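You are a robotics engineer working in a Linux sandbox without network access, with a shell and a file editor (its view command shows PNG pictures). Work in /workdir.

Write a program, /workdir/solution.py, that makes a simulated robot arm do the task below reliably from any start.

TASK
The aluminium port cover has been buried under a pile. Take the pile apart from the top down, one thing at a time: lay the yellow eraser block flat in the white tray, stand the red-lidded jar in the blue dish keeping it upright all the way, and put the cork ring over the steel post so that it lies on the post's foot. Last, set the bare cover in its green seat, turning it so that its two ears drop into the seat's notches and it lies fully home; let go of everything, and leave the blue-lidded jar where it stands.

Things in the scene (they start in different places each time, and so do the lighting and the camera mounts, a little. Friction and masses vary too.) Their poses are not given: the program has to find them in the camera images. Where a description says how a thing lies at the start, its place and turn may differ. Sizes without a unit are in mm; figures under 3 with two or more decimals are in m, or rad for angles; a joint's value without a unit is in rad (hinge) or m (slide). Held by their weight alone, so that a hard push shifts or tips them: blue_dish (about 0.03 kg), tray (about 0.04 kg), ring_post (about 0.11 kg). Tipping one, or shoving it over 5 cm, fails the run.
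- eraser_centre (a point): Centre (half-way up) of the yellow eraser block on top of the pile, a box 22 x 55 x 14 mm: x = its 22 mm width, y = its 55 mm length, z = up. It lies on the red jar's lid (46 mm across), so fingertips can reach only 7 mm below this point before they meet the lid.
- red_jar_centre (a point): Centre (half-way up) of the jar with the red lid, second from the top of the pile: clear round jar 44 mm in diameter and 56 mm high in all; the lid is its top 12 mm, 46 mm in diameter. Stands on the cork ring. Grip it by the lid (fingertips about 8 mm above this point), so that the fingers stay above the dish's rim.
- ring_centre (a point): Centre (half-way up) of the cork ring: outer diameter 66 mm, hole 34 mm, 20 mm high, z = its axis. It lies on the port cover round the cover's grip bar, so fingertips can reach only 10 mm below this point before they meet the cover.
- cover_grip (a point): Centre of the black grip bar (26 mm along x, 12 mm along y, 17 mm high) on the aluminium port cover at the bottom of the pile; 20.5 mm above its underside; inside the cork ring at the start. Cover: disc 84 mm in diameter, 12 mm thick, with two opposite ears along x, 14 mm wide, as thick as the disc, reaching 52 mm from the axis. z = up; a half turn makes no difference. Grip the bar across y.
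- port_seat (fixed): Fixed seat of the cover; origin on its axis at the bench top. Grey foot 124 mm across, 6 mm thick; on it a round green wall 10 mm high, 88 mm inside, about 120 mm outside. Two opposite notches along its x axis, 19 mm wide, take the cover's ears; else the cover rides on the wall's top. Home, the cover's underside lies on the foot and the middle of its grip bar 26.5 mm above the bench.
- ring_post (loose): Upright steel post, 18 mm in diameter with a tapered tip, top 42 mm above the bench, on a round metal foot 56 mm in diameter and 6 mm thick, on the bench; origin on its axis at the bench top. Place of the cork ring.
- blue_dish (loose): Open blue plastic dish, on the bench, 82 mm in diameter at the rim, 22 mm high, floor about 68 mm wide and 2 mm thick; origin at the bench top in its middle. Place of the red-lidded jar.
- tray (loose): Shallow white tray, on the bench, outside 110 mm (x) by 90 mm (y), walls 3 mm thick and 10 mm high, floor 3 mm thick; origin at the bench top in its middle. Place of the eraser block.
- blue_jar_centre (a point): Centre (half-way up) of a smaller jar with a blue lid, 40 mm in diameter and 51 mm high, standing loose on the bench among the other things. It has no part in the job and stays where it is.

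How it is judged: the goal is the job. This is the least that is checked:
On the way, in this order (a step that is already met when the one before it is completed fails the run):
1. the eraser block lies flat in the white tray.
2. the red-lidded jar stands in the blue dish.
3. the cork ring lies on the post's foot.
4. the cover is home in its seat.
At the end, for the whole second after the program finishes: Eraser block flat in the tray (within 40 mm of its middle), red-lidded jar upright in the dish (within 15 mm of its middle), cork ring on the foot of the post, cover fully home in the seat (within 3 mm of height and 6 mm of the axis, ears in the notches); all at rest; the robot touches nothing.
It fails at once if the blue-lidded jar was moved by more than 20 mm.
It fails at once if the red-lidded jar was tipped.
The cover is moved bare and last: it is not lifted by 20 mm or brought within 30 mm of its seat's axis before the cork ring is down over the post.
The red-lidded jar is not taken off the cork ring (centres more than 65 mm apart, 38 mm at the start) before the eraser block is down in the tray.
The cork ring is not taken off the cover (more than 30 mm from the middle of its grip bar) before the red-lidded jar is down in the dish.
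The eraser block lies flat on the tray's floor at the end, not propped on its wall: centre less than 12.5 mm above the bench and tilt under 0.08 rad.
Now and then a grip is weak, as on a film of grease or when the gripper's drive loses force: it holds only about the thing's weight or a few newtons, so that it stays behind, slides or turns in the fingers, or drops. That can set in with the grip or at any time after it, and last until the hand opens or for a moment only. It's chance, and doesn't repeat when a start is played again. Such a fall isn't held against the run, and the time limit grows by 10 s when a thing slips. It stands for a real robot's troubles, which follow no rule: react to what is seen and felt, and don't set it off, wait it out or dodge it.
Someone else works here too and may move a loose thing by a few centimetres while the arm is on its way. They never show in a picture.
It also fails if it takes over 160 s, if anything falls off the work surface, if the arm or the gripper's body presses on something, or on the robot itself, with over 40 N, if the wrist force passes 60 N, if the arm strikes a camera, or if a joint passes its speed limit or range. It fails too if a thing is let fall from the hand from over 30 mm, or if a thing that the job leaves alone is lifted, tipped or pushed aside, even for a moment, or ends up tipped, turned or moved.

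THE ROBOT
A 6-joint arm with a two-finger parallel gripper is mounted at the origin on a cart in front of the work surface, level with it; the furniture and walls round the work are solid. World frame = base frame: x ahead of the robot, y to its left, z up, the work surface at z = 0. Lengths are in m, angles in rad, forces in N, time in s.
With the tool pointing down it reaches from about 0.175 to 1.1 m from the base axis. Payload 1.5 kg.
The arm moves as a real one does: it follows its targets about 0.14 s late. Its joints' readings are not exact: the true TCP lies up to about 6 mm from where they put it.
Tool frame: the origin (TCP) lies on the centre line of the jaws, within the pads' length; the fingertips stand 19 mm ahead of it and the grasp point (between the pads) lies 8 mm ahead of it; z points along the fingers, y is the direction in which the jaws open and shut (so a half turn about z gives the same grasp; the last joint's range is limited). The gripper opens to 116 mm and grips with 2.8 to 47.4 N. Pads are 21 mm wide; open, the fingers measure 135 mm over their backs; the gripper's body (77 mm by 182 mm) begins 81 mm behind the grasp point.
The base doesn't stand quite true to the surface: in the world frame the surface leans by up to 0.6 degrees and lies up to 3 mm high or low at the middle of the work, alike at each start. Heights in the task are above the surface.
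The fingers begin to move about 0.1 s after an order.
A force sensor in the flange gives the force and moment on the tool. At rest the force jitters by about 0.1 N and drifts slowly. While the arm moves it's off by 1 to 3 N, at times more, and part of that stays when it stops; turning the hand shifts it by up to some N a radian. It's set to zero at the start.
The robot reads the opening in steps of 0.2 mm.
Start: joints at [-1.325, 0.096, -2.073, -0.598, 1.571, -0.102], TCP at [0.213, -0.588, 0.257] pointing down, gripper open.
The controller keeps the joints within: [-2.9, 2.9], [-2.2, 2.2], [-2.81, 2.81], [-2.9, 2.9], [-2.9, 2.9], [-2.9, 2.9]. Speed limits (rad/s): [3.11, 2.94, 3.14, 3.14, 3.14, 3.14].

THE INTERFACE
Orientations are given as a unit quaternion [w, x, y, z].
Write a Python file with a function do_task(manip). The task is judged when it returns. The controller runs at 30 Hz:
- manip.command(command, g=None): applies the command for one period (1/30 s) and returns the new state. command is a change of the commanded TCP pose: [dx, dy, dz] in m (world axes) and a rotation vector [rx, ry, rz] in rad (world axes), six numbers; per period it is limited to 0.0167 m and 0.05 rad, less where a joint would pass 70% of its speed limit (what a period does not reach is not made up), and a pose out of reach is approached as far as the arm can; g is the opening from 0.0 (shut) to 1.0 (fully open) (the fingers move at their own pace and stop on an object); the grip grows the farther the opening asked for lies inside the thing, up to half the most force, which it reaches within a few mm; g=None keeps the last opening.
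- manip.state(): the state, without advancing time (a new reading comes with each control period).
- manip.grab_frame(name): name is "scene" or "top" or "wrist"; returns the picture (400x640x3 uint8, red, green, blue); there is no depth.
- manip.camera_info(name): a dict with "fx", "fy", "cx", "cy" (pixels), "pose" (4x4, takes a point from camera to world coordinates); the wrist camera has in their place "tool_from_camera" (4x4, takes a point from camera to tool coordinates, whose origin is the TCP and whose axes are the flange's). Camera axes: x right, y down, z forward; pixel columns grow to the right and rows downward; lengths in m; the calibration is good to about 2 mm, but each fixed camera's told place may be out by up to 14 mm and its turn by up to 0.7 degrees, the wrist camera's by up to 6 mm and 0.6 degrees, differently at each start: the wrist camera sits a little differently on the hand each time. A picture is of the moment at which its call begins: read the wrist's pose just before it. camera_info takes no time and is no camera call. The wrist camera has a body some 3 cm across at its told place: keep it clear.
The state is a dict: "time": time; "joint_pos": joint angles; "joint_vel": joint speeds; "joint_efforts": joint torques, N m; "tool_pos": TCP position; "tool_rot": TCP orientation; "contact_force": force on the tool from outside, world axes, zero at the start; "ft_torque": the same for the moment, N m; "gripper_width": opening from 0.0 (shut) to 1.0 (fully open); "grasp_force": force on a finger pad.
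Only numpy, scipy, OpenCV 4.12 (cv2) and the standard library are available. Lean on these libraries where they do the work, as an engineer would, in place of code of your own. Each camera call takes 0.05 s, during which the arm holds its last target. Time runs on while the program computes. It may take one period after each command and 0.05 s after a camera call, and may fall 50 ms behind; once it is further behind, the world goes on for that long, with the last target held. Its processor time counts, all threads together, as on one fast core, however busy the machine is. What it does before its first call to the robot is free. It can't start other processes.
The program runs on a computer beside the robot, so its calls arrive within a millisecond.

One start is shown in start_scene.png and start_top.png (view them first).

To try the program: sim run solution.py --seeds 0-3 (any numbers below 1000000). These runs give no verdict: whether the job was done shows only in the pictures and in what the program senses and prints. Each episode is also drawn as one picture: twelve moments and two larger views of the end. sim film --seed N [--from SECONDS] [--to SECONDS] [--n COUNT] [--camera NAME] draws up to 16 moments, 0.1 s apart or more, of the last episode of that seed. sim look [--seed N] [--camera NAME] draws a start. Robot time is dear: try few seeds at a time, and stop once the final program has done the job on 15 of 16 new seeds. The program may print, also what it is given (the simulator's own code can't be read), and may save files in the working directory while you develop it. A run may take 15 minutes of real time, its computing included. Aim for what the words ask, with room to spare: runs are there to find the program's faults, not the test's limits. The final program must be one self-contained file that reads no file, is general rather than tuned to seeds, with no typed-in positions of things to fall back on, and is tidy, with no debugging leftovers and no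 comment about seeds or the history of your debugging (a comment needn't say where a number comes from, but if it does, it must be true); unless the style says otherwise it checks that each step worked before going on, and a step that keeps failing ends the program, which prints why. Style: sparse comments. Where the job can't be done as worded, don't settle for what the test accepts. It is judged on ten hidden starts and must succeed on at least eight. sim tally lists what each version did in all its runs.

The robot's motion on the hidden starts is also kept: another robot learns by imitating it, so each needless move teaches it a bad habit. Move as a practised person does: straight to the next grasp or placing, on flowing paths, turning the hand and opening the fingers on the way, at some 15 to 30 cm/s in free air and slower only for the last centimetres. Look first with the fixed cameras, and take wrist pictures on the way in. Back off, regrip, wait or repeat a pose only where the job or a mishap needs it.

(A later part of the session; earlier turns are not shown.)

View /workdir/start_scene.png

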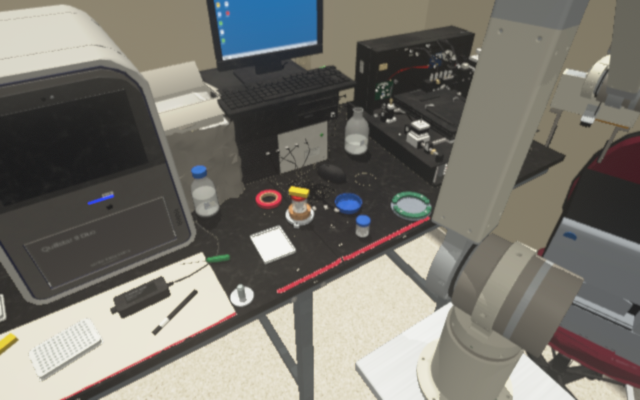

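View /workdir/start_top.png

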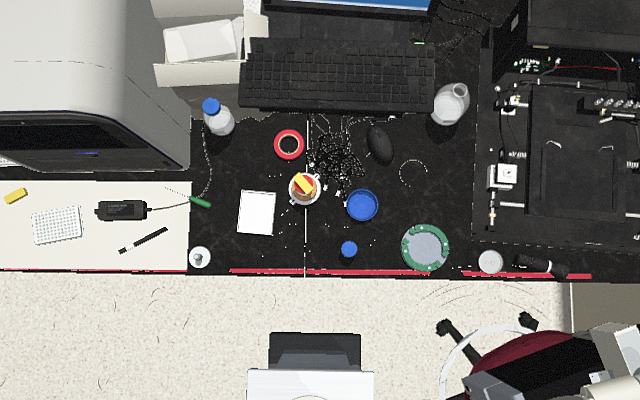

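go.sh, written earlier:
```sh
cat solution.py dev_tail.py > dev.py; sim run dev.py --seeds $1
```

```bash
cd /workdir && cat go.sh && cat -n solution.py | sed -n 1,480p
```

```bash
cd /workdir && cat -n solution.py | sed -n 481,1000p
```

```bash
cd /workdir && cat dev_tail.py; cat ed.py; sim tally
```

```text
cat solution.py dev_tail.py > dev.py; sim run dev.py --seeds $1
     1	"""Take the pile apart (eraser, jar, ring) and seat the port cover.
     2	
     3	The top camera finds everything roughly. The wrist camera, calibrated on the fingers, then fits
     4	each thing's outline on the way in; the wrist force ends each placing.
     5	"""
     6	from collections import deque, namedtuple
     7	from dataclasses import dataclass, field
     8	from functools import cache
     9	
    10	import cv2
    11	import numpy as np
    12	from scipy.ndimage import maximum_filter
    13	from scipy.spatial.transform import Rotation
    14	
    15	cv2.setNumThreads(1)
    16	
    17	TIP = 0.019  # fingertips ahead of the TCP
    18	MAX_OPENING = 0.116
    19	WORK_AREA = np.array([[0.39, -0.39], [0.73, 0.39]])  # free part of the bench: low and high corner
    20	
    21	
    22	# ---------------------------------------------------------------- geometry
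    23	
    24	def wrap(angle, period=2 * np.pi):
    25	    return (angle + period / 2) % period - period / 2
    26	
    27	
    28	def frame(position, yaw=0.0):
    29	    pose = np.eye(4)
    30	    pose[:2, :2] = [[np.cos(yaw), -np.sin(yaw)], [np.sin(yaw), np.cos(yaw)]]
    31	    pose[:3, 3] = position
    32	    return pose
    33	
    34	
    35	def apply(pose, points):
    36	    return points @ pose[:3, :3].T + pose[:3, 3]
    37	
    38	
    39	def yaw_of(pose):
    40	    return np.arctan2(pose[1, 0], pose[0, 0])
    41	
    42	
    43	def polar(radius, angles):
    44	    return radius * np.c_[np.cos(angles), np.sin(angles)]
    45	
    46	
    47	def circle(radius):
    48	    return polar(radius, np.arange(36) * np.pi / 18)
    49	
    50	
    51	def rectangle(x0, x1, y0, y1):
    52	    return np.array([[x0, y0], [x1, y0], [x1, y1], [x0, y1]])
    53	
    54	
    55	def sectors(inner, outer, start, stop, count):
    56	    edges = np.radians(np.linspace(start, stop, count + 1))
    57	    return [np.vstack([polar(inner, pair), polar(outer, pair[::-1])])
    58	            for pair in zip(edges, edges[1:])]
    59	
    60	
    61	def prism(outline, bottom, top, top_outline=None):
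    62	    """A convex part as its corners in m, from sizes in mm."""
    63	    upper = outline if top_outline is None else top_outline
    64	    return np.vstack([np.insert(outline * 1.0, 2, bottom, 1), np.insert(upper * 1.0, 2, top, 1)]) / 1000
    65	
    66	
    67	# ---------------------------------------------------------------- things
    68	
    69	# OpenCV HSV ranges; a hue range may wrap round.
    70	COLOURS = {
    71	    "yellow": ((20, 85, 80), (38, 255, 255)),
    72	    "red": ((170, 100, 65), (6, 255, 255)),
    73	    "cork": ((7, 65, 62), (21, 255, 255)),
    74	    "blue": ((100, 100, 55), (122, 255, 255)),
    75	    "green": ((55, 48, 42), (90, 255, 255)),
    76	    "white": ((0, 0, 95), (180, 70, 255)),
    77	}
    78	
    79	
    80	def colour_mask(rgb, colour):
    81	    low, high = COLOURS[colour]
    82	    hsv = cv2.cvtColor(rgb, cv2.COLOR_RGB2HSV)
    83	    if low[0] <= high[0]:
    84	        return cv2.inRange(hsv, low, high) > 0
    85	    return (cv2.inRange(hsv, low, (180, *high[1:])) | cv2.inRange(hsv, (0, *low[1:]), high)) > 0
    86	
    87	
    88	@dataclass(eq=False)
    89	class Thing:
    90	    """A rigid thing; its origin is the middle of its underside."""
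    91	    name: str
    92	    colour: str
    93	    parts: list  # convex parts in its colour
    94	    extras: list = field(default_factory=list)  # parts that only hide what lies behind them
    95	    oblong: bool = False  # its turn matters, up to a half turn
    96	    dark_middle: bool = False
    97	    base: float = 0.0  # height of the origin above the bench
    98	    askew: bool = False  # came down uncontrolled: its height and tilt are in doubt
    99	    pose: np.ndarray = None
   100	    held: bool = False
   101	    seen_at: float = -np.inf
   102	
   103	    def __post_init__(self):
   104	        self.corners = np.vstack(self.parts + self.extras)
   105	        self.radius = np.hypot(*self.corners[:, :2].T).max()
   106	        self.face = max(part[:, 2].max() for part in self.parts)
   107	        # The grey sides of white things blend with their surround, so only their tops are fitted.
   108	        self.shown = [p[len(p) // 2:] if self.colour == "white" else p for p in self.parts]
   109	
   110	    @property
   111	    def xy(self):
   112	        return self.pose[:2, 3]
   113	
   114	    @property
   115	    def top(self):
   116	        return apply(self.pose, self.corners)[:, 2].max()
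   117	
   118	    @property
   119	    def tilt(self):
   120	        return np.arccos(min(abs(self.pose[2, 2]), 1.0))
   121	
   122	    def solids(self):
   123	        return [apply(self.pose, part) for part in self.parts + self.extras]
   124	
   125	
   126	def make_things():
   127	    wall = sectors(44.6, 60.7, 28.5, 151.5, 6) + sectors(44.6, 60.7, 208.5, 331.5, 6)
   128	    wall += [rectangle(43, 57.5, 9.5, 23.5) * [sx, sy] for sx in (1, -1) for sy in (1, -1)]
   129	    things = [
   130	        Thing("eraser", "yellow", [prism(rectangle(-27.3, 27.3, -10.8, 10.8), 0, 14)], oblong=True, base=0.088),
   131	        Thing("jar", "red", [prism(circle(22.8), 44, 56)], [prism(circle(22), 0, 44)], base=0.032),
   132	        Thing("ring", "cork", [prism(s, 0, 20) for s in sectors(17.2, 32.9, 0, 360, 18)], base=0.012),
   133	        Thing("cover", "white", [prism(circle(42), 0, 12, circle(41.8)), prism(rectangle(-52, 52, -7, 7), 0, 12)],
   134	              [prism(rectangle(-13, 13, -6, 6), 12, 29)], oblong=True, dark_middle=True),
   135	        Thing("tray", "white", [prism(rectangle(-55, 55, -45, 45), 0, 10)], oblong=True),
   136	        Thing("dish", "blue", [prism(circle(36.4), 0, 22, circle(41.4))]),
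   137	        Thing("post", "white", [prism(circle(28), 0, 6, circle(27.3))], [prism(circle(9), 6, 42)], dark_middle=True),
   138	        Thing("seat", "green", [prism(s, 6, 16) for s in wall], oblong=True),
   139	        Thing("blue jar", "blue", [prism(circle(20), 40, 51)], [prism(circle(19), 0, 40)]),
   140	    ]
   141	    return {thing.name: thing for thing in things}
   142	
   143	
   144	# Edges of one half of the open hand in the tool frame, mm, y counted from its pad: start, end, sample count.
   145	HAND_EDGES = [
   146	    ((9.4, 9.0, 19), (10.0, 10.5, -72), 14),
   147	    ((9.4, 9.0, 19), (9.4, 2.6, 19), 3),
   148	    ((9.4, 2.6, 19), (9.2, 2.6, -39), 8),
   149	    ((9.2, 2.6, -39), (-10.5, 2.6, -39), 6),
   150	    ((-10.5, 0, -39), (-10.5, 0, 17.2), 8),
   151	    ((-10.5, 0, 17.2), (10.5, 0, 17.2), 5),
   152	    ((-10.5, 2.6, -39), (-10.5, 2.6, -58), 4),
   153	    ((17.7, 10, -79.2), (17.7, 34, -79.2), 6),
   154	    ((20.3, -58, -93.2), (20.3, 5, -93.2), 8),
   155	]
   156	
   157	
   158	def hand_solids(tool, opening):
   159	    half = opening * 500
   160	    parts = [prism(rectangle(-40, 21, -110, 110), -110, -93)]
   161	    for side in ([1, 1], [1, -1]):
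   162	        parts.append(prism(rectangle(-10.5, 10.5, half, half + 10) * side, -80, 19))
   163	        parts.append(prism(rectangle(-18, 18, half + 5, half + 40) * side, -100, -79))
   164	    return [apply(tool, part) for part in parts]
   165	
   166	
   167	# ---------------------------------------------------------------- vision
   168	
   169	CELL = 0.0025  # grid of the plan views
   170	EDGE_INSET = 0.4  # px by which edges show inside a thing's true outline
   171	
   172	Fit = namedtuple("Fit", "pose height_sigma support visible")
   173	
   174	
   175	class View:
   176	    """A picture with its camera."""
   177	
   178	    def __init__(self, image, info, pose):
   179	        self.image = cv2.GaussianBlur(image, (3, 3), 0.6)
   180	        self.intrinsics = np.array([[info["fx"], 0, info["cx"]], [0, info["fy"], info["cy"]], [0, 0, 1]])
   181	        self.set_pose(pose)
   182	
   183	    def set_pose(self, pose):
   184	        self.pose = pose
   185	        self.matrix = self.intrinsics @ np.linalg.inv(pose)[:3]
   186	
   187	    def project(self, points):
   188	        q = points @ self.matrix[:, :3].T + self.matrix[:, 3]
   189	        return q[..., :2] / np.maximum(q[..., 2:], 0.01)
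   190	
   191	    def scale(self, point):
   192	        """Pixels per metre at a point."""
   193	        return self.intrinsics[0, 0] / np.linalg.norm(point - self.pose[:3, 3])
   194	
   195	    def shows(self, point):
   196	        u, v = self.project(point)
   197	        return 0 < u < self.image.shape[1] and 0 < v < self.image.shape[0]
   198	
   199	    def mask(self, solids):
   200	        mask = np.zeros(self.image.shape[:2], np.uint8)
   201	        for solid in solids:
   202	            hull = cv2.convexHull(np.rint(self.project(solid) * 8).astype(np.int32))
   203	            cv2.fillConvexPoly(mask, hull, 1, shift=3)
   204	        return mask
   205	
   206	    def outline(self, solids, hidden):
   207	        """Points on the solids' silhouette, their outward image normals, and the share in sight."""
   208	        starts, ends = [], []
   209	        for solid in solids:
   210	            order = cv2.convexHull(self.project(solid).astype(np.float32), returnPoints=False)[:, 0]
   211	            starts.append(solid[order])
   212	            ends.append(solid[np.roll(order, -1)])
   213	        starts, ends = np.vstack(starts), np.vstack(ends)
   214	        along = self.project(ends) - self.project(starts)
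   215	        length = np.linalg.norm(along, axis=1) + 1e-9
   216	        run = np.r_[0, np.cumsum(length)]
   217	        at = np.arange(1, run[-1], max(2.5, run[-1] / 1000))
   218	        edge = np.searchsorted(run, at, "right") - 1
   219	        points = starts[edge] + ((at - run[edge]) / length[edge])[:, None] * (ends - starts)[edge]
   220	        normals = along[edge][:, ::-1] * [1, -1] / length[edge, None]
   221	        pixels = self.project(points)
   222	        outer = sample(self.mask(solids), pixels, normals, [2, 3.5]).max(1) == 0
   223	        free = sample(hidden, pixels, normals, [-3.5, 0, 3.5], outside=1).max(1) == 0
   224	        keep = outer & free
   225	        return points[keep], normals[keep], keep.sum() / max(outer.sum(), 1)
   226	
   227	    def edges(self, points, normals, reach, colour=None):
   228	        """Offset along each normal to the likeliest edge, px, and whether there is one."""
   229	        steps = np.arange(-reach - 3, reach + 3.1, 0.5)
   230	        rgb = sample(self.image, self.project(points), normals, steps, cv2.INTER_LINEAR)
   231	        profile, inmost = rgb.astype(np.float32), 1.0
   232	        if colour == "white":  # the edge wanted is the first drop from the bright top
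   233	            bright = profile[:, :len(steps) // 2].max(1, keepdims=True) + 1
   234	            inmost = (profile[:, 1:-11] / bright).mean(2) ** 8
   235	            profile = np.maximum(profile, 0.62 * bright)
   236	        change = np.linalg.norm(profile[:, 4:] - profile[:, :-4], axis=2)
   237	        before, peak, after = change[:, 3:-5], change[:, 4:-4], change[:, 5:-3]
   238	        offsets = steps[6:-6]
   239	        score = (peak >= before) & (peak >= after) & (peak > 9)
   240	        score = score * inmost * peak / (peak + 40) * np.exp(-0.5 * (offsets / reach) ** 2)
   241	        if colour:
   242	            own = colour_mask(rgb, colour)
   243	            score *= (own[:, 1:-11] | own[:, 3:-9]) * (1 - (0.6 if colour == "white" else 0.85) * own[:, 12:])
   244	        best = np.arange(len(points)), score.argmax(1)
   245	        shift = (before - after)[best] / np.minimum((before - 2 * peak + after)[best], -1e-3)
   246	        return offsets[best[1]] + np.clip(shift / 4, -0.25, 0.25), score[best] > 0
   247	
   248	    def jacobian(self, points, normals, pivot):
   249	        """Pixels along the normals per shift and turn of the points in the frame pivot."""
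   250	        depth = points @ self.matrix[2, :3] + self.matrix[2, 3]
   251	        across = (normals * self.project(points)).sum(1)
   252	        shift = (normals @ self.matrix[:2, :3] - across[:, None] * self.matrix[2, :3]) / depth[:, None]
   253	        return np.c_[shift @ pivot[:3, :3], np.cross(points - pivot[:3, 3], shift) @ pivot[:3, :3]]
   254	
   255	
   256	def sample(image, pixels, normals, steps, how=cv2.INTER_NEAREST, outside=0):
   257	    spots = pixels[:, None] + np.asarray(steps)[:, None] * normals[:, None]
   258	    return cv2.remap(image, spots.astype(np.float32), None, how, borderValue=outside)
   259	
   260	
   261	def robust_solve(jacobian, target, sigmas, start, scale):
   262	    """Least squares with Cauchy weights and a zero-mean prior: solution and its deviations."""
   263	    scaled, x = jacobian * sigmas, start / sigmas
   264	    for width in (2 * scale, scale, scale, scale / 2):
   265	        weights = 1 / (1 + ((scaled @ x - target) / width) ** 2)
   266	        covariance = np.linalg.inv(scaled.T @ (scaled * weights[:, None]) + np.eye(len(x)))
   267	        x = covariance @ scaled.T @ (weights * target)
   268	    return x * sigmas, np.sqrt(np.diag(covariance)) * sigmas
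   269	
   270	
   271	def displacement(x, pivot):
   272	    step = frame(x[:3])
   273	    step[:3, :3] = Rotation.from_rotvec(x[3:6]).as_matrix()
   274	    return pivot @ step @ np.linalg.inv(pivot)
   275	
   276	
   277	def fit(view, thing, pose, hidden, sigmas, axes=np.eye(3), reaches=(7, 3.5, 2)):
   278	    """Refine a pose on the thing's outline. sigmas: prior on shifts and turns along axes."""
   279	    pivot = np.eye(4)
   280	    pivot[:3, :3], pivot[:3, 3] = axes, apply(pose, np.array([0, 0, thing.face]))
   281	    sigmas = np.r_[np.maximum(sigmas, 1e-6), 0.3]  # the last unknown is a common edge bias, px
   282	    x, current = np.zeros(7), pose
   283	    for reach in reaches:
   284	        points, normals, visible = view.outline([apply(current, p) for p in thing.shown], hidden)
   285	        if len(points) < 10:
   286	            return Fit(pose, sigmas[2], 0.0, 0.0)
   287	        offsets, found = view.edges(points, normals, reach, thing.colour)
   288	        jacobian = np.c_[view.jacobian(points, normals, pivot), np.ones(len(points))]
   289	        target = offsets + EDGE_INSET + jacobian[:, :6] @ x[:6]
   290	        x, spread = robust_solve(jacobian[found], target[found], sigmas, x, reach / 2)
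   291	        current = displacement(x, pivot) @ pose
   292	    support = np.mean(found & (np.abs(jacobian @ x - target) < max(1.2, 0.001 * view.scale(pivot[:3, 3]))))
   293	    return Fit(current, spread[2], support, visible)
   294	
   295	
   296	def refit(view, thing, pose, hidden, sigmas):
   297	    """Fit a thing that is expected at a pose: close by first, then farther afield."""
   298	    close = fit(view, thing, pose, hidden, sigmas, reaches=(3, 2))
   299	    if close.support > 0.88:
   300	        return close
   301	    return max(close, fit(view, thing, pose, hidden, sigmas), key=lambda one: one.support)
   302	
   303	
   304	def calibrate_wrist(image, info, opening):
   305	    """The wrist camera's true place on the hand, from the fingers' edges."""
   306	    told = np.array(info["tool_from_camera"])
   307	    view = View(image, info, told)
   308	    points, ahead = [], []
   309	    for side in ([1, 1, 1], [1, -1, 1]):
   310	        for start, end, count in HAND_EDGES:
   311	            line = (np.linspace(start, end, count + 2)[1:-1] / 1000 + [0, opening / 2, 0]) * side
   312	            points.append(line)
   313	            ahead.append(line + 1e-3 * (line[1] - line[0]))
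   314	    points = np.vstack(points)
   315	    along = view.project(np.vstack(ahead)) - view.project(points)
   316	    normals = along[:, ::-1] * [1, -1] / np.linalg.norm(along, axis=1, keepdims=True)
   317	
   318	    grey = np.log(cv2.GaussianBlur(view.image.mean(2, dtype=np.float32), (0, 0), 1.2) + 10)
   319	    shifts = np.mgrid[-7:8, -7:8, -7:8].reshape(3, -1).T / 1000
   320	    pixels = view.project(points + shifts[:, None])
   321	    sides = [cv2.remap(grey, (pixels + s * normals).astype(np.float32), None, cv2.INTER_LINEAR,
   322	                       borderMode=cv2.BORDER_REPLICATE) for s in (1, -1)]
   323	    contrast = np.abs(sides[0] - sides[1])
   324	    x = np.r_[shifts[(contrast / (contrast + 0.1)).mean(1).argmax()], np.zeros(3)]
   325	
   326	    pivot, sigmas = frame(told[:3, 3]), np.repeat([0.008, 0.014], 3)
   327	    for reach in (4, 3, 2, 2):
   328	        moved = apply(displacement(x, pivot), points)
   329	        offsets, found = view.edges(moved, normals, reach)
   330	        jacobian = view.jacobian(moved, normals, pivot)[found]
   331	        x, _ = robust_solve(jacobian, offsets[found] + jacobian @ x, sigmas, x, reach / 2)
   332	    return np.linalg.inv(displacement(x, pivot)) @ told, np.mean(found & (np.abs(offsets) < 1))
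   333	
   334	
   335	def orientation_field(image):
   336	    """Edge strength, saturating, as the cosine and sine of twice the edge's direction."""
   337	    gx, gy = cv2.Sobel(image, cv2.CV_32F, 1, 0) / 8, cv2.Sobel(image, cv2.CV_32F, 0, 1) / 8
   338	    energy = gx * gx + gy * gy + 9
   339	    return (gx * gx - gy * gy) / energy, 2 * gx * gy / energy
   340	
   341	
   342	@cache
   343	def templates(thing):
   344	    """Plan-view templates of a thing by yaw: its colour against its surround, and its edges."""
   345	    pad, found = int(thing.radius / CELL) + 5, {}
   346	    for yaw in np.arange(12) * np.pi / 12 if thing.oblong else [0.0]:
   347	        shape = np.zeros((2 * pad + 1, 2 * pad + 1), np.uint8)
   348	        for part in thing.parts:
   349	            corners = (apply(frame((0, 0, 0), yaw), part)[:, :2] / CELL + pad) * 16
   350	            cv2.fillConvexPoly(shape, cv2.convexHull(corners.astype(np.int32)), 1, shift=4)
   351	        band = cv2.dilate(shape, None, iterations=3) - shape
   352	        rim = np.dstack(orientation_field(cv2.GaussianBlur(shape * 40, (3, 3), 0)))
   353	        found[yaw] = np.dstack([shape / shape.sum() - 0.7 * band / band.sum(),
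   354	                                rim / np.linalg.norm(rim, axis=2).sum()]).astype(np.float32)
   355	    return pad, found
   356	
   357	
   358	def candidates(view, thing, height, area, hidden):
   359	    """The likeliest upright poses in an area (low and high corner), with their scores."""
   360	    pad, by_yaw = templates(thing)
   361	    x, y = area[0] - pad * CELL
   362	    size = tuple(int(n) + 2 * pad + 1 for n in (area[1] - area[0]) / CELL)
   363	    plane = np.array([[CELL, 0, x], [0, CELL, y], [0, 0, height + thing.face], [0, 0, 1]])
   364	    warp = dict(M=view.matrix @ plane, dsize=size, flags=cv2.WARP_INVERSE_MAP | cv2.INTER_LINEAR)
   365	    plan = cv2.warpPerspective(view.image, **warp)
   366	    seen = cv2.erode(cv2.warpPerspective(1 - hidden, **warp), None)
   367	    channel = plan[..., 2] if thing.colour == "white" else plan.max(2)
   368	    layers = np.dstack([2.0 * colour_mask(plan, thing.colour) - 1, *orientation_field(channel)])
   369	    layers = (layers * seen[..., None]).astype(np.float32)
   370	    scores = np.array([cv2.matchTemplate(layers, t, cv2.TM_CCORR) for t in by_yaw.values()])
   371	    score = scores.max(0)
   372	    if thing.dark_middle:
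   373	        dip = cv2.morphologyEx(channel, cv2.MORPH_BLACKHAT, np.ones((13, 13), np.uint8))
   374	        score += cv2.blur(np.minimum(dip / 50, 1) * seen, (5, 5))[pad:-pad, pad:-pad]
   375	    peaks = np.argwhere(score == maximum_filter(score, 9))
   376	    peaks = peaks[np.argsort(-score[tuple(peaks.T)])]
   377	    return [(score[row, col], frame((*(area[0] + CELL * np.array([col, row])), height),
   378	                                    list(by_yaw)[scores[:, row, col].argmax()]))
   379	            for row, col in peaks[:3]]
   380	
   381	
   382	def search(view, thing, height, area, hidden, sigmas):
   383	    """The best fit of a thing standing at about a height anywhere in an area."""
   384	    fits = [(score, refit(view, thing, pose, hidden, sigmas))
   385	            for score, pose in candidates(view, thing, height, area, hidden)]
   386	    return max(fits, key=lambda pair: pair[0] + pair[1].support)[1]
   387	
   388	
   389	def around(xy, reach):
   390	    return np.array([xy - reach, xy + reach])
   391	
   392	
   393	class Scene:
   394	    """Where the things are, in the frame in which the arm reports its own pose."""
   395	
   396	    def __init__(self):
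   397	        self.things = make_things()
   398	        self.levels = {}  # thing -> (xy, height of the bench there, its deviation)
   399	        for thing in self.things.values():
   400	            templates(thing)
   401	
   402	    def level(self, xy):
   403	        total, weights = 0.0, 1 / 0.008 ** 2
   404	        for place, level, sigma in self.levels.values():
   405	            weight = 1 / (sigma ** 2 + 0.0015 ** 2 + (0.012 * np.linalg.norm(place - xy)) ** 2)
   406	            total, weights = total + weight * level, weights + weight
   407	        return total / weights
   408	
   409	    def survey(self, view):
   410	        """Find everything from above; returns the names of what is missing."""
   411	        known, missing = [], []
   412	        for thing in self.things.values():
   413	            eraser = self.things["eraser"]
   414	            under_eraser = thing.name in ("jar", "ring", "cover")
   415	            if thing.base and under_eraser:
   416	                thing.pose = frame((*eraser.xy, thing.base))
   417	            else:
   418	                area = around(eraser.xy, 0.015) if under_eraser else WORK_AREA
   419	                found = search(view, thing, thing.base, area, view.mask(known),
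   420	                               [0.004, 0.004, 0, 0, 0, 0.3 * thing.oblong])
   421	                thing.pose = found.pose
   422	                if found.support < 0.3:
   423	                    missing.append(thing.name)
   424	            known += thing.solids()
   425	        return missing
   426	
   427	    def hidden(self, view, hand, thing, height):
   428	        """Mask of what may hide the thing when its origin is at a height."""
   429	        solids = list(hand)
   430	        for other in self.things.values():
   431	            alike = other.colour == thing.colour
   432	            if other is not thing:
   433	                solids += [s for s in other.solids() if alike or s[:, 2].max() > height + thing.face]
   434	            elif thing.dark_middle:
   435	                solids += other.solids()[len(thing.parts):]
   436	        return view.mask(solids)
   437	
   438	    def track(self, view, hand, thing, time, reach=0.0, insist=False):
   439	        """Update a thing from a wrist picture, searching within reach if it is not in its place."""
   440	        guess = thing.pose.copy()
   441	        guess[2, 3] = self.level(thing.xy) + thing.base
   442	        hidden = self.hidden(view, hand, thing, guess[2, 3])
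   443	        tilt = 0.1 * thing.askew
   444	        sigmas = np.array([0.006, 0.006, 0.002, tilt, tilt, 0.2 * thing.oblong])
   445	        found = refit(view, thing, guess, hidden, sigmas)
   446	        if reach and (insist or found.support < 0.75):
   447	            other = search(view, thing, guess[2, 3], around(thing.xy, reach), hidden, sigmas)
   448	            moved = np.linalg.norm(other.pose[:2, 3] - found.pose[:2, 3]) > 0.015
   449	            if other.visible > 0.3 and other.support > max(found.support + 0.3 * moved, 0.6):
   450	                found = other
   451	        if found.support < 0.55 or found.visible < (0.12 if reach else 0.5):
   452	            return False
   453	        if found.visible > 0.5:
   454	            self.gauge(view, thing, found.pose, hidden, sigmas)
   455	        shift = found.pose[:2, 3] - thing.xy
   456	        if np.linalg.norm(shift) > 0.005:
   457	            self.shift_along(thing, shift, time)
   458	        thing.pose, thing.seen_at = found.pose, time
   459	        return True
   460	
   461	    def gauge(self, view, thing, pose, hidden, sigmas):
   462	        """Read a height from the thing's size in the picture."""
   463	        free = fit(view, thing, pose, hidden, np.r_[sigmas[:2], 0.02, sigmas[3:]], reaches=(2,))
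   464	        if free.support < 0.7 or free.height_sigma > 0.003:
   465	            return
   466	        if thing.askew:
   467	            thing.base = (thing.base + free.pose[2, 3] - self.level(thing.xy)) / 2
   468	        else:
   469	            self.levels[thing] = (free.pose[:2, 3], free.pose[2, 3] - thing.base, free.height_sigma)
   470	
   471	    def shift_along(self, thing, shift, time):
   472	        """What is stacked with a thing has moved with it; the top camera's error is common to all."""
   473	        first = all(other.seen_at < 0 for other in self.things.values())
   474	        stack = [other for other in self.things.values() if not other.askew and not thing.askew
   475	                 and np.linalg.norm(other.xy - thing.xy) < 0.012]
   476	        for other in self.things.values() if first and np.linalg.norm(shift) < 0.025 else stack:
   477	            if other is not thing and not other.held and other.seen_at < time:
   478	                other.pose = frame((*shift, 0)) @ other.pose
   479	
   480	    def refind(self, view, hand, thing, area, bases, time):
```

```text
   481	        """Look for a thing that may have come down anywhere in an area, at any of some heights."""
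   482	        level, hidden = self.level(area.mean(0)), view.mask(hand)
   483	        sigmas = np.array([0.006, 0.006, 0.002, 0, 0, 0.3 * thing.oblong])
   484	        fits = [search(view, thing, level + base, area, hidden, sigmas) for base in bases]
   485	        found = max(fits, key=lambda one: one.support * (one.visible > 0.4))
   486	        sigmas[2] = 0.01
   487	        found, tilted = refit(view, thing, found.pose, hidden, sigmas), False
   488	        if found.support < 0.75 and len(bases) > 1:
   489	            sigmas[3:5] = 0.3
   490	            loose = fit(view, thing, found.pose, hidden, sigmas, reaches=(9, 7, 5, 3.5, 2))
   491	            if loose.support > found.support + 0.15:
   492	                found, tilted = loose, True
   493	        if found.support < 0.55 or found.visible < 0.4:
   494	            return False
   495	        height = found.pose[2, 3] - level
   496	        base = min(bases, key=lambda one: abs(one - height))
   497	        thing.askew = len(bases) > 1 and (tilted or height > base + 0.007)
   498	        thing.pose, thing.base, thing.seen_at = found.pose, height if thing.askew else base, time
   499	        return True
   500	
   501	    def highest(self, start, end, radius):
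   502	        """The highest top within a radius of a straight way."""
   503	        way, tops = end - start, [self.level(start) + 0.005]
   504	        for thing in self.things.values():
   505	            share = np.clip((thing.xy - start) @ way / (way @ way + 1e-9), 0, 1)
   506	            if not thing.held and np.linalg.norm(start + share * way - thing.xy) < thing.radius + radius:
   507	                tops.append(thing.top)
   508	        return max(tops)
   509	
   510	
   511	# ---------------------------------------------------------------- motion
   512	
   513	PERIOD = 1 / 30
   514	SPEED, CLIMB, DESCENT, CREEP, TURN = 0.28, 0.2, 0.085, 0.02, 1.2
   515	WINDOW = np.hanning(26)[1:-1] / np.hanning(26).sum()  # 0.4 s, in half periods
   516	
   517	# The fixed furniture round the work area, as boxes (low and high corner) with some room to spare.
   518	FURNITURE = np.array([
   519	    [[0.79, -2, 0], [2, 2, 2]],  # computer, carton and flask
   520	    [[0.72, -0.275, 0.3], [2, 0.165, 0.35]],  # overhanging keyboard
   521	    [[0.745, 0.2, 0], [2, 2, 0.165]],  # wash bottle
   522	    [[0.64, 0.315, 0], [2, 2, 2]],  # instrument
   523	    [[0.46, -2, 0], [2, -0.4, 0.1]],  # optical table
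   524	    [[0.52, -2, 0], [2, -0.42, 0.2]],  # what stands on it
   525	])
   526	# The hand from above, as x + iy: the rim of its body, and the wrist camera.
   527	HAND_RIM = np.array([x + 1j * y for x in (-0.039, 0, 0.039) for y in (-0.091, -0.045, 0.045, 0.091)]
   528	                    + [0.1 + 0.019j, 0.08 + 0.04j, 0.08])
   529	HAND_SPAN = np.array([0.073, 0.18])  # their heights over the TCP
   530	
   531	
   532	class Arm:
   533	    """The tool points down, so a place is x, y, z, yaw. The command is a lead point, smoothed."""
   534	
   535	    def __init__(self, manip):
   536	        self.manip, self.state = manip, manip.state()
   537	        self.sent = np.r_[self.state["tool_pos"], yaw_of(self.tool)]
   538	        self.trim = np.zeros(4)  # slow correction of a lasting side error
   539	        self.moved_at = self.time
   540	        self.asked = MAX_OPENING
   541	        self.clock = self.time
   542	        self.rest_force = np.zeros(3)
   543	        self.forces = deque([np.zeros(3)], maxlen=2)
   544	        self.jump(self.sent)
   545	
   546	    @property
   547	    def time(self):
   548	        return self.manip.state()["time"]
   549	
   550	    @property
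   551	    def tool(self):
   552	        pose = frame(self.state["tool_pos"])
   553	        pose[:3, :3] = Rotation.from_quat(self.state["tool_rot"], scalar_first=True).as_matrix()
   554	        return pose
   555	
   556	    @property
   557	    def place(self):
   558	        return np.r_[self.state["tool_pos"], self.sent[3] + wrap(yaw_of(self.tool) - self.sent[3])]
   559	
   560	    @property
   561	    def opening(self):
   562	        return self.state["gripper_width"] * MAX_OPENING
   563	
   564	    @property
   565	    def push(self):
   566	        """The force that has come on lately."""
   567	        return np.mean(self.forces, 0) - self.rest_force
   568	
   569	    def jump(self, place):
   570	        """Drop the motion under way and hold a place."""
   571	        self.lead = np.array(place)
   572	        self.trail = deque([self.lead] * len(WINDOW), maxlen=len(WINDOW))
   573	
   574	    def step(self, goal=None, speeds=(SPEED, CLIMB, TURN), early=0.0):
   575	        """One period towards a goal at a level, an upright and a turning speed.
   576	
   577	        early runs the command ahead by that time, to bridge the pause that a picture makes.
   578	        """
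   579	        goal = self.lead if goal is None else goal
   580	        now = self.time + PERIOD + early
   581	        for _ in range(int(np.clip(round((now - self.clock) / PERIOD * 2), 2, 5))):
   582	            way = goal - self.lead
   583	            spans = np.array([np.hypot(*way[:2]), abs(way[2]), abs(way[3])])
   584	            shares = np.minimum(np.array(speeds) * PERIOD / 2 / (spans + 1e-9), 1)
   585	            self.lead = self.lead + way * shares[[0, 0, 1, 2]]
   586	            self.trail.append(self.lead)
   587	        self.clock = now
   588	        smooth = WINDOW @ np.array(self.trail)
   589	        if np.hypot(*(self.lead - smooth)[:2]) > 0.001:
   590	            self.moved_at = now
   591	        elif now - self.moved_at > 0.6:
   592	            self.trim[:2] = np.clip(self.trim[:2] + 0.025 * (smooth - self.place)[:2], -0.0015, 0.0015)
   593	        move = smooth + self.trim - self.sent
   594	        length, turn = np.linalg.norm(move[:3]), abs(move[3])
   595	        move /= max(1, length / 0.016, turn / 0.049, (turn + length / 0.42) / 0.07)
   596	        self.sent = self.sent + move
   597	        self.state = self.manip.command([*move[:3], 0, 0, move[3]], np.clip(self.asked / MAX_OPENING, 0, 1))
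   598	        self.forces.append(self.state["contact_force"])
   599	        self.rest_force += (0.06 if np.linalg.norm(self.push) < 6 else 0.01) * self.push
   600	
   601	    def step_until(self, done, timeout):
   602	        end = self.time + timeout
   603	        while not done() and self.time < end:
   604	            self.step()
   605	        return done()
   606	
   607	
   608	def turn_cost(start, start_yaw, end, end_yaw, heights):
   609	    """How awkward a move between two TCP heights is: the turn, the furniture, the last joint's range."""
   610	    start_yaw, end_yaw = np.broadcast_arrays(start_yaw, end_yaw)
   611	    shares = np.array([0.25, 0.5, 0.75, 1])
   612	    yaws = start_yaw[..., None] + shares * (end_yaw - start_yaw)[..., None]
   613	    centres = (start + shares[:, None] * (end - start)) @ [1, 1j]
   614	    rim = centres[:, None] + np.exp(1j * yaws)[..., None] * HAND_RIM
   615	    x, y, (bottom, top) = rim.real, rim.imag, heights + HAND_SPAN
   616	    depth = np.zeros(yaws.shape)
   617	    for low, high in FURNITURE:
   618	        if low[2] < top and high[2] > bottom:
   619	            depth = np.maximum(depth, np.minimum(x - low[0], np.minimum(y - low[1], high[1] - y)).max(-1))
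   620	    joint = np.abs(np.arctan2(end[1], end[0]) - 0.12 - end_yaw)
   621	    return np.abs(end_yaw - start_yaw) + 100 * (depth.max(-1) + depth[..., -1]) + 100 * (joint > 2.7)
   622	
   623	
   624	# ---------------------------------------------------------------- the job
   625	
   626	# floor: where the thing's underside comes to rest; tips: the fingertips above that underside;
   627	# width: between the pads; aim: side error allowed when going in; home: side and height error at rest.
   628	Job = namedtuple("Job", "thing holder floor tips width aim home")
   629	JOBS = [
   630	    Job("eraser", "tray", 0.003, 0.003, 0.022, np.inf, (0.035, 0.005)),
   631	    Job("jar", "dish", 0.002, 0.036, 0.046, np.inf, (0.013, 0.007)),
   632	    Job("ring", "post", 0.006, 0.004, 0.066, np.inf, (0.011, 0.006)),
   633	    Job("cover", "seat", 0.006, 0.017, 0.012, 0.0008, (0.0045, 0.004)),
   634	]
   635	ATTEMPTS = 6
   636	NUDGES = [(0, 0), (0, 0), (0.002, 0), (-0.002, 0), (0, 0.002), (0, -0.002)]  # by attempt, hand's axes
   637	
   638	
   639	class GiveUp(Exception):
   640	    pass
   641	
   642	
   643	class Mishap(Exception):
   644	    """Something went wrong that calls for a fresh look at a thing."""
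   645	
   646	    def __init__(self, thing, what):
   647	        super().__init__(f"the {thing.name} {what}")
   648	        self.thing = thing
   649	
   650	
   651	class Worker:
   652	    def __init__(self, manip, scene):
   653	        self.manip, self.scene, self.arm = manip, scene, Arm(manip)
   654	        self.held = self.grip = self.grip_width = None
   655	        self.looked_at = -np.inf
   656	        self.plan, self.blocked = None, []
   657	        self.leaving = None  # the fingers stay as they are until their tips are above this height
   658	        self.wrist = manip.camera_info("wrist")
   659	        top = manip.camera_info("top")
   660	        missing = scene.survey(View(manip.grab_frame("top"), top, np.array(top["pose"])))
   661	        if missing:
   662	            raise GiveUp("not found from above: " + ", ".join(missing))
   663	        self.mount, support = calibrate_wrist(manip.grab_frame("wrist"), self.wrist, self.arm.opening)
   664	        if support < 0.5:
   665	            raise GiveUp("the wrist camera does not show the fingers clearly")
   666	
   667	    # -- seeing
   668	
   669	    def picture(self):
   670	        self.arm.state = self.manip.state()
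   671	        tool, self.looked_at = self.arm.tool, self.arm.time
   672	        view = View(self.manip.grab_frame("wrist"), self.wrist, tool @ self.mount)
   673	        hand = hand_solids(tool, self.arm.opening)
   674	        if self.held:
   675	            self.track_held(view, hand, tool)
   676	            hand += self.held.solids()
   677	        return view, hand
   678	
   679	    def track_held(self, view, hand, tool):
   680	        thing = self.held
   681	        thing.pose = tool @ self.grip
   682	        hidden = view.mask(hand + thing.solids()[len(thing.parts):] * thing.dark_middle)
   683	        axes = tool[:3, :3]
   684	        found = fit(view, thing, thing.pose, hidden, [0.002, 0.0005, 0.001, 0, 0, 0.01 * thing.oblong], axes, (4, 2))
   685	        if found.support < 0.8:  # it may have slid or swung between the pads
   686	            loose = fit(view, thing, thing.pose, hidden, [0.005, 0.0005, 0.008, 0, 0.3, 0], axes, (12, 7, 3.5, 2))
   687	            if loose.support > found.support + 0.1:
   688	                found = loose
   689	        if found.support > 0.6:
   690	            thing.pose, self.grip = found.pose, np.linalg.inv(tool) @ found.pose
   691	
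   692	    def look(self, target, insist):
   693	        view, hand = self.picture()
   694	        seen = self.in_sight(target) and self.scene.track(view, hand, target, self.looked_at, 0.07, insist)
   695	        for thing in self.scene.things.values():
   696	            if thing is not target and not thing.held and view.shows(thing.pose[:3, 3]):
   697	                self.scene.track(view, hand, thing, self.looked_at)
   698	        return seen
   699	
   700	    def in_sight(self, thing):
   701	        x, y, z = apply(np.linalg.inv(self.arm.tool @ self.mount), thing.pose[:3, 3] + [0, 0, thing.face])
   702	        return abs(x) < 0.85 * z and abs(y) < 0.5 * z
   703	
   704	    def find(self, thing, bases):
   705	        """Look for a thing from here, then from higher up, then over the whole work area."""
   706	        xy, yaw = thing.xy.copy(), self.arm.lead[3]
   707	        back = xy - polar(0.06, [yaw])[0] * (self.held is not None)
   708	        for height, area in ((None, around(xy, 0.06)), (0.17, around(xy, 0.13)), (0.3, WORK_AREA)):
   709	            if height:
   710	                spot = back if height < 0.2 else np.array([0.5, np.clip(xy[1], -0.1, 0.1)])
   711	                yaws = np.array([yaw]) if height < 0.2 else np.linspace(-0.6, 0.6, 5)
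   712	                yaw = yaws[np.argmin(np.abs(yaws - yaw))]
   713	                self.reach(lambda: np.r_[spot, height, yaw])
   714	            if self.scene.refind(*self.picture(), thing, area, bases, self.looked_at):
   715	                return
   716	        raise GiveUp(f"the {thing.name} cannot be found")
   717	
   718	    # -- moving
   719	
   720	    def reach(self, aim, target=None, gap=lambda: 0.0, opening=None, tolerance=np.inf,
   721	              descent=DESCENT, overtravel=0.0):
   722	        """Go over everything to aim(), watching a target; the last gap() only once it is seen from close by.
   723	
   724	        Returns the height over the goal at which a touch ended the way down, or None without a touch.
   725	        """
   726	        arm, start = self.arm, self.arm.time
   727	        confirmed = sighted = was_near = going_down = False
   728	        misses = 0
   729	        while arm.time < start + 12:
   730	            self.check_grip()
   731	            goal, place = aim(), arm.place
   732	            gate, off = goal[2] + gap(), np.hypot(*(goal - place)[:2])
   733	            if self.leaving and place[2] - TIP > self.leaving:
   734	                self.leaving = None
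   735	            if opening and not self.leaving:
   736	                arm.asked = opening
   737	            way = goal - arm.lead
   738	            distance, turn = np.hypot(*way[:2]), abs(way[3])
   739	            if going_down and (distance > 0.008 or turn > 0.1):
   740	                arm.jump(arm.sent)
   741	            going_down = distance < (0.008 if going_down else 0.002) and turn < (0.1 if going_down else 0.02)
   742	            entered = going_down and place[2] < gate - 0.003
   743	            if self.held:
   744	                self.squeeze(light=going_down and overtravel and place[2] < gate + 0.015)
   745	            if going_down:
   746	                lined_up = off < tolerance + 0.1 * max(place[2] - gate, 0)
   747	                ready = not target or (confirmed and lined_up and arm.opening > (opening or 0) - 0.006)
   748	                height = goal[2] - overtravel if ready or arm.lead[2] < gate - 0.002 else gate
   749	                fastest = max(descent, min(CLIMB, 3.2 * (arm.lead[2] - gate)))
   750	                speeds = SPEED, np.clip(3.5 * (arm.lead[2] - goal[2]), CREEP, fastest), TURN
   751	            else:
   752	                lead_in = np.clip(0.14 - gate, 0.008, 0.025) if target else 0.0
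   753	                height, speeds = self.cruise(goal, gate + lead_in, distance, turn)
   754	
   755	            near = off < min(0.08, 8 * tolerance) and place[2] < gate + 0.07
   756	            due = False
   757	            if target and not entered and not self.leaving:
   758	                if near:
   759	                    wait = 0.3 if was_near else 0.15
   760	                else:
   761	                    wait = 0.5 if off < 0.25 and self.in_sight(target) else 0.8 if self.held else np.inf
   762	                due = arm.time - self.looked_at > wait
   763	            arm.step(np.r_[goal[:2], height, goal[3]], speeds, early=PERIOD * due)
   764	
   765	            place = arm.place
   766	            if entered and arm.push[2] > 2.5:
   767	                arm.jump(np.r_[arm.lead[:2], place[2] + 0.0005, arm.lead[3]])
   768	                return place[2] - goal[2]
   769	            if np.linalg.norm(arm.push) > 15:
   770	                self.blocked.append(place)
   771	                arm.jump(place + [0, 0, 0.003, 0])
   772	                self.rise(0.04)
   773	                if target is None:
   774	                    raise GiveUp("the arm ran into something")
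   775	                raise Mishap(target, "could not be reached: the hand met something")
   776	            if going_down and off < 0.005 and abs(place[2] - goal[2] + overtravel) < 0.0025:
   777	                return None
   778	            if due:
   779	                seen = self.look(target, insist=target.name == "cover" and not sighted)
   780	                sighted, was_near, confirmed = sighted or seen, near, seen and near
   781	                misses = (misses + 1) * (near and not seen)
   782	                if misses > 3:
   783	                    raise Mishap(target, "is not where it was")
   784	                if not seen and going_down and arm.lead[2] < gate:
   785	                    arm.jump(np.r_[arm.lead[:2], max(gate, arm.sent[2]), arm.lead[3]])
   786	        raise GiveUp("the arm does not get to its goal")
   787	
   788	    def cruise(self, goal, lowest, distance, turn):
   789	        """The height and speeds on the way: up before across, and all to arrive together."""
   790	        arm = self.arm
   791	        here, z = arm.lead[:2], arm.lead[2]
   792	        hang = max(TIP, arm.place[2] - apply(arm.tool @ self.grip, self.held.corners)[:, 2].min()
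   793	                   if self.held else 0) + 0.02
   794	        radius = max(arm.opening / 2 + 0.012, self.held.radius if self.held else 0) + 0.025
   795	        ahead = here + (goal[:2] - here) * min(1, 0.06 / (distance + 1e-9))
   796	        height = max(lowest, self.scene.highest(here, goal[:2], radius) + hang)
   797	        clear = np.clip((z - self.scene.highest(here, ahead, radius) - hang) / 0.008 + 1, 0, 1)
   798	        duration = max(distance / SPEED, turn / TURN, PERIOD)
   799	        upright = min(CLIMB, (z - height) / duration) if z > height else CLIMB
   800	        return height, (clear * distance / duration, upright, clear * turn / duration)
   801	
   802	    def rise(self, by):
   803	        arm = self.arm
   804	        goal = arm.lead + [0, 0, by, 0]
   805	        while arm.lead[2] < goal[2] - 1e-4:
   806	            arm.step(goal)
   807	
   808	    def squeeze(self, light):
   809	        """A firm grip for carrying; a light one for setting down, so that the pads give at the touch."""
   810	        arm = self.arm
   811	        if not light:
   812	            arm.asked = self.grip_width - 0.01
   813	        elif arm.asked < self.grip_width - 0.005 and arm.state["grasp_force"] > 15:
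   814	            arm.asked = arm.opening - 0.0002
   815	
   816	    def check_grip(self):
   817	        if self.held:
   818	            self.held.pose = self.arm.tool @ self.grip
   819	            if self.arm.opening < self.grip_width - 0.005:
   820	                self.arm.jump(self.arm.sent)
   821	                raise Mishap(self.held, "slipped from the fingers")
   822	
   823	    # -- the steps
   824	
   825	    def yaws(self, job, thing, holder):
   826	        """The hand's yaw at the grasp and at the placing, planned anew if the goal has moved."""
   827	        goal = holder if self.held else thing
   828	        if self.plan is None or self.plan[0] is not goal or np.linalg.norm(self.plan[1] - goal.xy) > 0.015:
   829	            self.plan = goal, goal.xy.copy(), self.plan_yaws(job, thing, holder)
   830	        return self.plan[2]
   831	
   832	    def plan_yaws(self, job, thing, holder):
   833	        here, yaw = self.arm.lead[:2], self.arm.lead[3]
   834	        turns, halves = np.arange(-14, 15) * np.pi / 12, np.arange(-2, 3) * np.pi
   835	        grasps = np.array([yaw]) if self.held else yaw_of(thing.pose) + halves if thing.oblong else yaw + turns
   836	        places = yaw_of(holder.pose) + halves if job.thing == "cover" else grasps[:, None] + turns
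   837	        hang = job.tips + TIP
   838	        cost = turn_cost(here, yaw, thing.xy, grasps, np.array([thing.base + hang, thing.top + 0.045]))[:, None]
   839	        grasps, places = np.broadcast_arrays(grasps[:, None], places)
   840	        heights = np.array([job.floor, holder.top + 0.035]) + hang
   841	        cost = cost + 1.05 * turn_cost(thing.xy, grasps, holder.xy, places, heights)
   842	        for xy, yaws in ((thing.xy, grasps), (holder.xy, places)):
   843	            fingers = (job.width / 2 + 0.018) * np.stack([-np.sin(yaws), np.cos(yaws)], -1)
   844	            for other in self.scene.things.values():
   845	                if np.linalg.norm(other.xy - xy) > 0.03 and other is not thing:
   846	                    room = np.minimum(*(np.linalg.norm(xy + s * fingers - other.xy, axis=-1) for s in (1, -1)))
   847	                    cost += 60 * np.maximum(other.radius + 0.015 - room, 0)
   848	            for spot in self.blocked:
   849	                cost += 10 * (np.linalg.norm(spot[:2] - xy) < 0.05) * (np.abs(wrap(yaws - spot[3], np.pi)) < 0.6)
   850	        if job.thing == "ring":  # the ring hides a post that comes up from behind the hand
   851	            bearing = np.arctan2(*(holder.xy - thing.xy)[::-1])
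   852	            cost += 3 * np.maximum(-np.cos(places - bearing) - 0.2, 0)
   853	        best = np.unravel_index(cost.argmin(), cost.shape)
   854	        return grasps[best], places[best]
   855	
   856	    def pick(self, job, thing, holder, fallen):
   857	        """Grip the thing; one that has fallen among the others is approached narrow and slow."""
   858	        arm = self.arm
   859	
   860	        def aim():
   861	            yaw = self.yaws(job, thing, holder)[0]
   862	            turn = wrap(yaw_of(thing.pose) - yaw, np.pi) * thing.oblong
   863	            x, y, z = apply(thing.pose, np.array([0, 0, job.tips]))
   864	            return np.array([x, y, z + TIP, yaw + turn])
   865	
   866	        def gap():
   867	            top = self.scene.highest(thing.xy, thing.xy, job.width / 2 + 0.02) if fallen else thing.top
   868	            return top + 0.008 + TIP - aim()[2]
   869	
   870	        short = self.reach(aim, thing, gap, opening=job.width + (0.014 if fallen else 0.024),
   871	                           tolerance=0.002 if fallen else np.inf, descent=0.03 if fallen else DESCENT)
   872	        if short is not None:
   873	            if arm.place[2] - TIP > thing.top - 0.007:
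   874	                self.rise(0.04)
   875	                raise Mishap(thing, "is in the way of the fingers")
   876	            self.rise(0.002)
   877	        arm.asked = job.width - 0.01
   878	        arm.step_until(lambda: arm.opening < job.width + (0.005 if arm.state["grasp_force"] > 8 else -0.006), 0.9)
   879	        if abs(arm.opening - job.width) > 0.005:
   880	            raise Mishap(thing, "was not gripped")
   881	        self.grip = np.linalg.inv(arm.tool) @ thing.pose
   882	        self.grip[1, 3] = 0
   883	        self.held, self.grip_width, thing.held = thing, arm.opening, True
   884	        self.looked_at = arm.time - 0.2
   885	
   886	    def place(self, job, thing, holder, nudge):
   887	        arm = self.arm
   888	
   889	        def aim():
   890	            yaw = self.yaws(job, thing, holder)[1]
   891	            carried = np.diag([1.0, -1, -1, 1]) @ self.grip
   892	            turn = wrap(yaw_of(holder.pose) - yaw_of(carried) - yaw, np.pi) * (job.thing == "cover")
   893	            hand = frame((0, 0, 0), yaw + turn)
   894	            xy = holder.xy - (hand @ carried)[:2, 3] + hand[:2, :2] @ nudge
   895	            z = holder.pose[2, 3] + job.floor - apply(carried, thing.corners)[:, 2].min()
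   896	            return np.r_[xy, z, yaw + turn]
   897	
   898	        gap = holder.corners[:, 2].max() - job.floor + 0.008
   899	        short = self.reach(aim, holder, lambda: gap, tolerance=job.aim, overtravel=0.005)
   900	        if short is not None and short > job.home[1]:
   901	            self.rise(gap - short + 0.01)
   902	            raise Mishap(holder, f"does not take the {thing.name}")
   903	        thing.pose = arm.tool @ self.grip
   904	        thing.pose = frame((*thing.xy, holder.pose[2, 3] + job.floor), yaw_of(thing.pose))
   905	        thing.base, thing.askew = job.floor, False
   906	        self.let_go(job)
   907	        self.rise(0.03)
   908	        self.check_placed(job, thing, holder)
   909	
   910	    def let_go(self, job):
   911	        arm = self.arm
   912	        if self.held:
   913	            self.held.held, self.held = False, None
   914	        arm.asked = job.width + 0.018
   915	        arm.step_until(lambda: arm.opening > job.width + 0.005, 1.0)
   916	        self.leaving = self.scene.things[job.thing].top + 0.005
   917	
   918	    def check_placed(self, job, thing, holder):
   919	        view, hand = self.picture()
   920	        self.scene.track(view, hand, holder, self.looked_at, 0.06 * (holder.name in ("tray", "dish")))
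   921	        found = refit(view, thing, thing.pose, self.scene.hidden(view, hand, thing, thing.pose[2, 3]),
   922	                      [0.005, 0.005, 0.008, 0, 0, 0.1 * thing.oblong])
   923	        if found.support < 0.5:
   924	            raise Mishap(thing, "does not lie as it was set down")
   925	        thing.pose = found.pose
   926	        if not self.is_home(job, thing, holder):
   927	            raise Mishap(thing, f"is not home in the {holder.name}")
   928	
   929	    def is_home(self, job, thing, holder):
   930	        inside = apply(np.linalg.inv(holder.pose) @ thing.pose, thing.corners)[:, :2]
   931	        if holder.name == "tray" and (np.abs(inside) > [0.051, 0.041]).any():
   932	            return False
   933	        x, y, z = thing.pose[:3, 3] - holder.pose[:3, 3]
   934	        return np.hypot(x, y) < job.home[0] and z - job.floor < job.home[1] and thing.tilt < 0.08
   935	
   936	    def do(self, job):
   937	        thing, holder = self.scene.things[job.thing], self.scene.things[job.holder]
   938	        bases, piled_at = {0.0, thing.base, job.floor}, thing.xy.copy()
   939	        missed = None
   940	        for nudge in NUDGES:
   941	            try:
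   942	                if missed is holder:
   943	                    self.find(holder, [0.0])
   944	                elif missed is thing:
   945	                    self.let_go(job)
   946	                    self.find(thing, bases)
   947	                    if self.is_home(job, thing, holder):
   948	                        return
   949	                if not self.held:
   950	                    self.pick(job, thing, holder, missed is thing and np.linalg.norm(thing.xy - piled_at) > 0.02)
   951	                self.place(job, thing, holder, nudge)
   952	                return
   953	            except Mishap as mishap:
   954	                print(f"{self.arm.time:.1f} s: {mishap}")
   955	                missed, self.plan = mishap.thing, None
   956	        raise GiveUp(f"the {thing.name} does not get into the {holder.name} in {len(NUDGES)} tries")
   957	
   958	    def withdraw(self):
   959	        arm = self.arm
   960	        self.rise(0.04)
   961	        arm.step_until(lambda: abs(arm.place[2] - arm.lead[2]) < 0.002, 1.0)
   962	
   963	
   964	def do_task(manip):
   965	    scene = Scene()
   966	    try:
   967	        worker = Worker(manip, scene)
   968	        for job in JOBS:
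   969	            worker.do(job)
   970	        worker.withdraw()
   971	    except GiveUp as reason:
   972	        print("stopped:", reason)
   973	    else:
   974	        print("done")
```

```text


# ---- dev logging
import pickle as _pk, os as _os
_L=dict(st=[],fr=[],ev=[])
_P=[]
class _M:
    def __init__(s,m): s.m=m
    def state(s): return s.m.state()
    def camera_info(s,n): return s.m.camera_info(n)
    def command(s,c,g=None):
        st=s.m.command(c,g);_L['st'].append((st,list(c),g,_W[0].arm.lead.copy() if _W else None,_W[0].arm.sent.copy() if _W else None));return st
    def grab_frame(s,n):
        st=s.m.state();im=s.m.grab_frame(n);_L['fr'].append(dict(name=n,st=st,im=im,info=s.m.camera_info(n)));return im
_W=[]
def _snap():
    w=_W[0];_L['fr'][-1].update(mount=w.mount,poses={n:t.pose.copy() for n,t in w.scene.things.items()},seen=[n for n,t in w.scene.things.items() if t.seen_at==w.looked_at],held=w.held and w.held.name,grip=w.grip,level=w.scene.level(w.arm.place[:2]))
def _wrap(name,post):
    f=getattr(Worker,name)
    def g(s,*a,**k):
        if not _W:_W.append(s)
        r='EXC'
        try: r=f(s,*a,**k);return r
        finally: post(s,a,r)
    setattr(Worker,name,g)
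_wrap('look',lambda s,a,r:(_snap(),_L['fr'][-1].update(target=a[0].name,ok=r)))
_wrap('find',lambda s,a,r:(_snap(),print('  found %.1f'%s.arm.time,a[0].name,(a[0].pose[:3,3]*1000).round(1),'base %.1f askew %s tilt %.2f'%(a[0].base*1000,a[0].askew,a[0].tilt))))
_wrap('reach',lambda s,a,r:_P.append('%s@%.1f:%s'%(a[1].name if len(a)>1 and a[1] else '-',s.arm.time,'%.1f'%(r*1000) if isinstance(r,float) else r)))
def _cp(s,a,r):
    _snap();j,t,h=a;print('  %s: %s | rel %s tilt %.3f dyaw %.3f grip %s'%(t.name,' '.join(_P),((t.pose[:3,3]-h.pose[:3,3]-[0,0,j.floor])*1000).round(1),t.tilt,wrap(yaw_of(t.pose)-yaw_of(h.pose),np.pi),(s.grip[:3,3]*1000).round(1)));_P.clear()
_wrap('check_placed',_cp)
_do=do_task
def do_task(m):
    try:
        _do(_M(m))
        if _os.path.exists('/workdir/PROBE') and _W[0].scene.things['cover'].base>0:
            w=_W[0];a=w.arm;c=w.scene.things['cover'];a.asked=0;w.leaving=None
            a.step_until(lambda:a.opening<.001,1)
            g=np.r_[c.xy,c.top+TIP+.004,a.lead[3]]
            for _ in range(30):a.step(g,(.1,.08,1))
            while a.push[2]<2 and a.lead[2]>g[2]-.015:a.step(g-[0,0,.02,0],(.1,.005,1))
            r=a.place[2]-g[2];a.jump(a.place+[0,0,.002,0])
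            print('true level at seat %.1f'%((g[2]+r-TIP-.035)*1000),'seat z %.1f'%(w.scene.things['seat'].pose[2,3]*1000),{t.name:round(v[1]*1000,1) for t,v in w.scene.levels.items()});w.withdraw()
    finally:
        n=len(_os.listdir('/workdir/logs'));print('log',n,*_P);_pk.dump(_L,open(f'/workdir/logs/{n}.pk','wb'))
s=open('solution.py').read()
def rep(a,b):
    global s
    assert s.count(a)==1,(s.count(a),a);s=s.replace(a,b)
def between(a,b,new):
    global s
    i=s.index(a);j=s.index(b,i);s=s[:i]+new+s[j:]
def save(): open('solution.py','w').write(s)
version 1, probe.py: 2 runs, on seeds 0-1; peak wrist force 0 N, highest fall 0 mm, largest shift of a thing to be left alone 0 mm
version 2, probe2.py: 1 runs, on seeds 0; peak wrist force 2 N, highest fall 0 mm, largest shift of a thing to be left alone 0 mm
version 3, dev.py: 1 runs, on seeds 0; peak wrist force 7 N, highest fall 0 mm, largest shift of a thing to be left alone 0 mm
version 4, dev.py: 3 runs, on seeds 1-3; peak wrist force 61 N, highest fall 1 mm, largest shift of a thing to be left alone 0 mm
version 5, dev.py: 3 runs, on seeds 1,4-5; peak wrist force 31 N, highest fall 0 mm, largest shift of a thing to be left alone 0 mm
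version 6, dev.py: 4 runs, on seeds 6,10-11,13; peak wrist force 19 N, highest fall 27 mm, largest shift of a thing to be left alone 0 mm
version 7, dev.py: 6 runs, on seeds 7,13,15,17,21,28; peak wrist force 19 N, highest fall 3 mm, largest shift of a thing to be left alone 0 mm
version 8, dev.py: 8 runs, on seeds 8-9,12,14,16,18-20; peak wrist force 43 N, highest fall 0 mm, largest shift of a thing to be left alone 0 mm
version 9, dev.py: 6 runs, on seeds 3,18,22-23,30,39; peak wrist force 24 N, highest fall 0 mm, largest shift of a thing to be left alone 0 mm
The program as it stands hasn't run.
```

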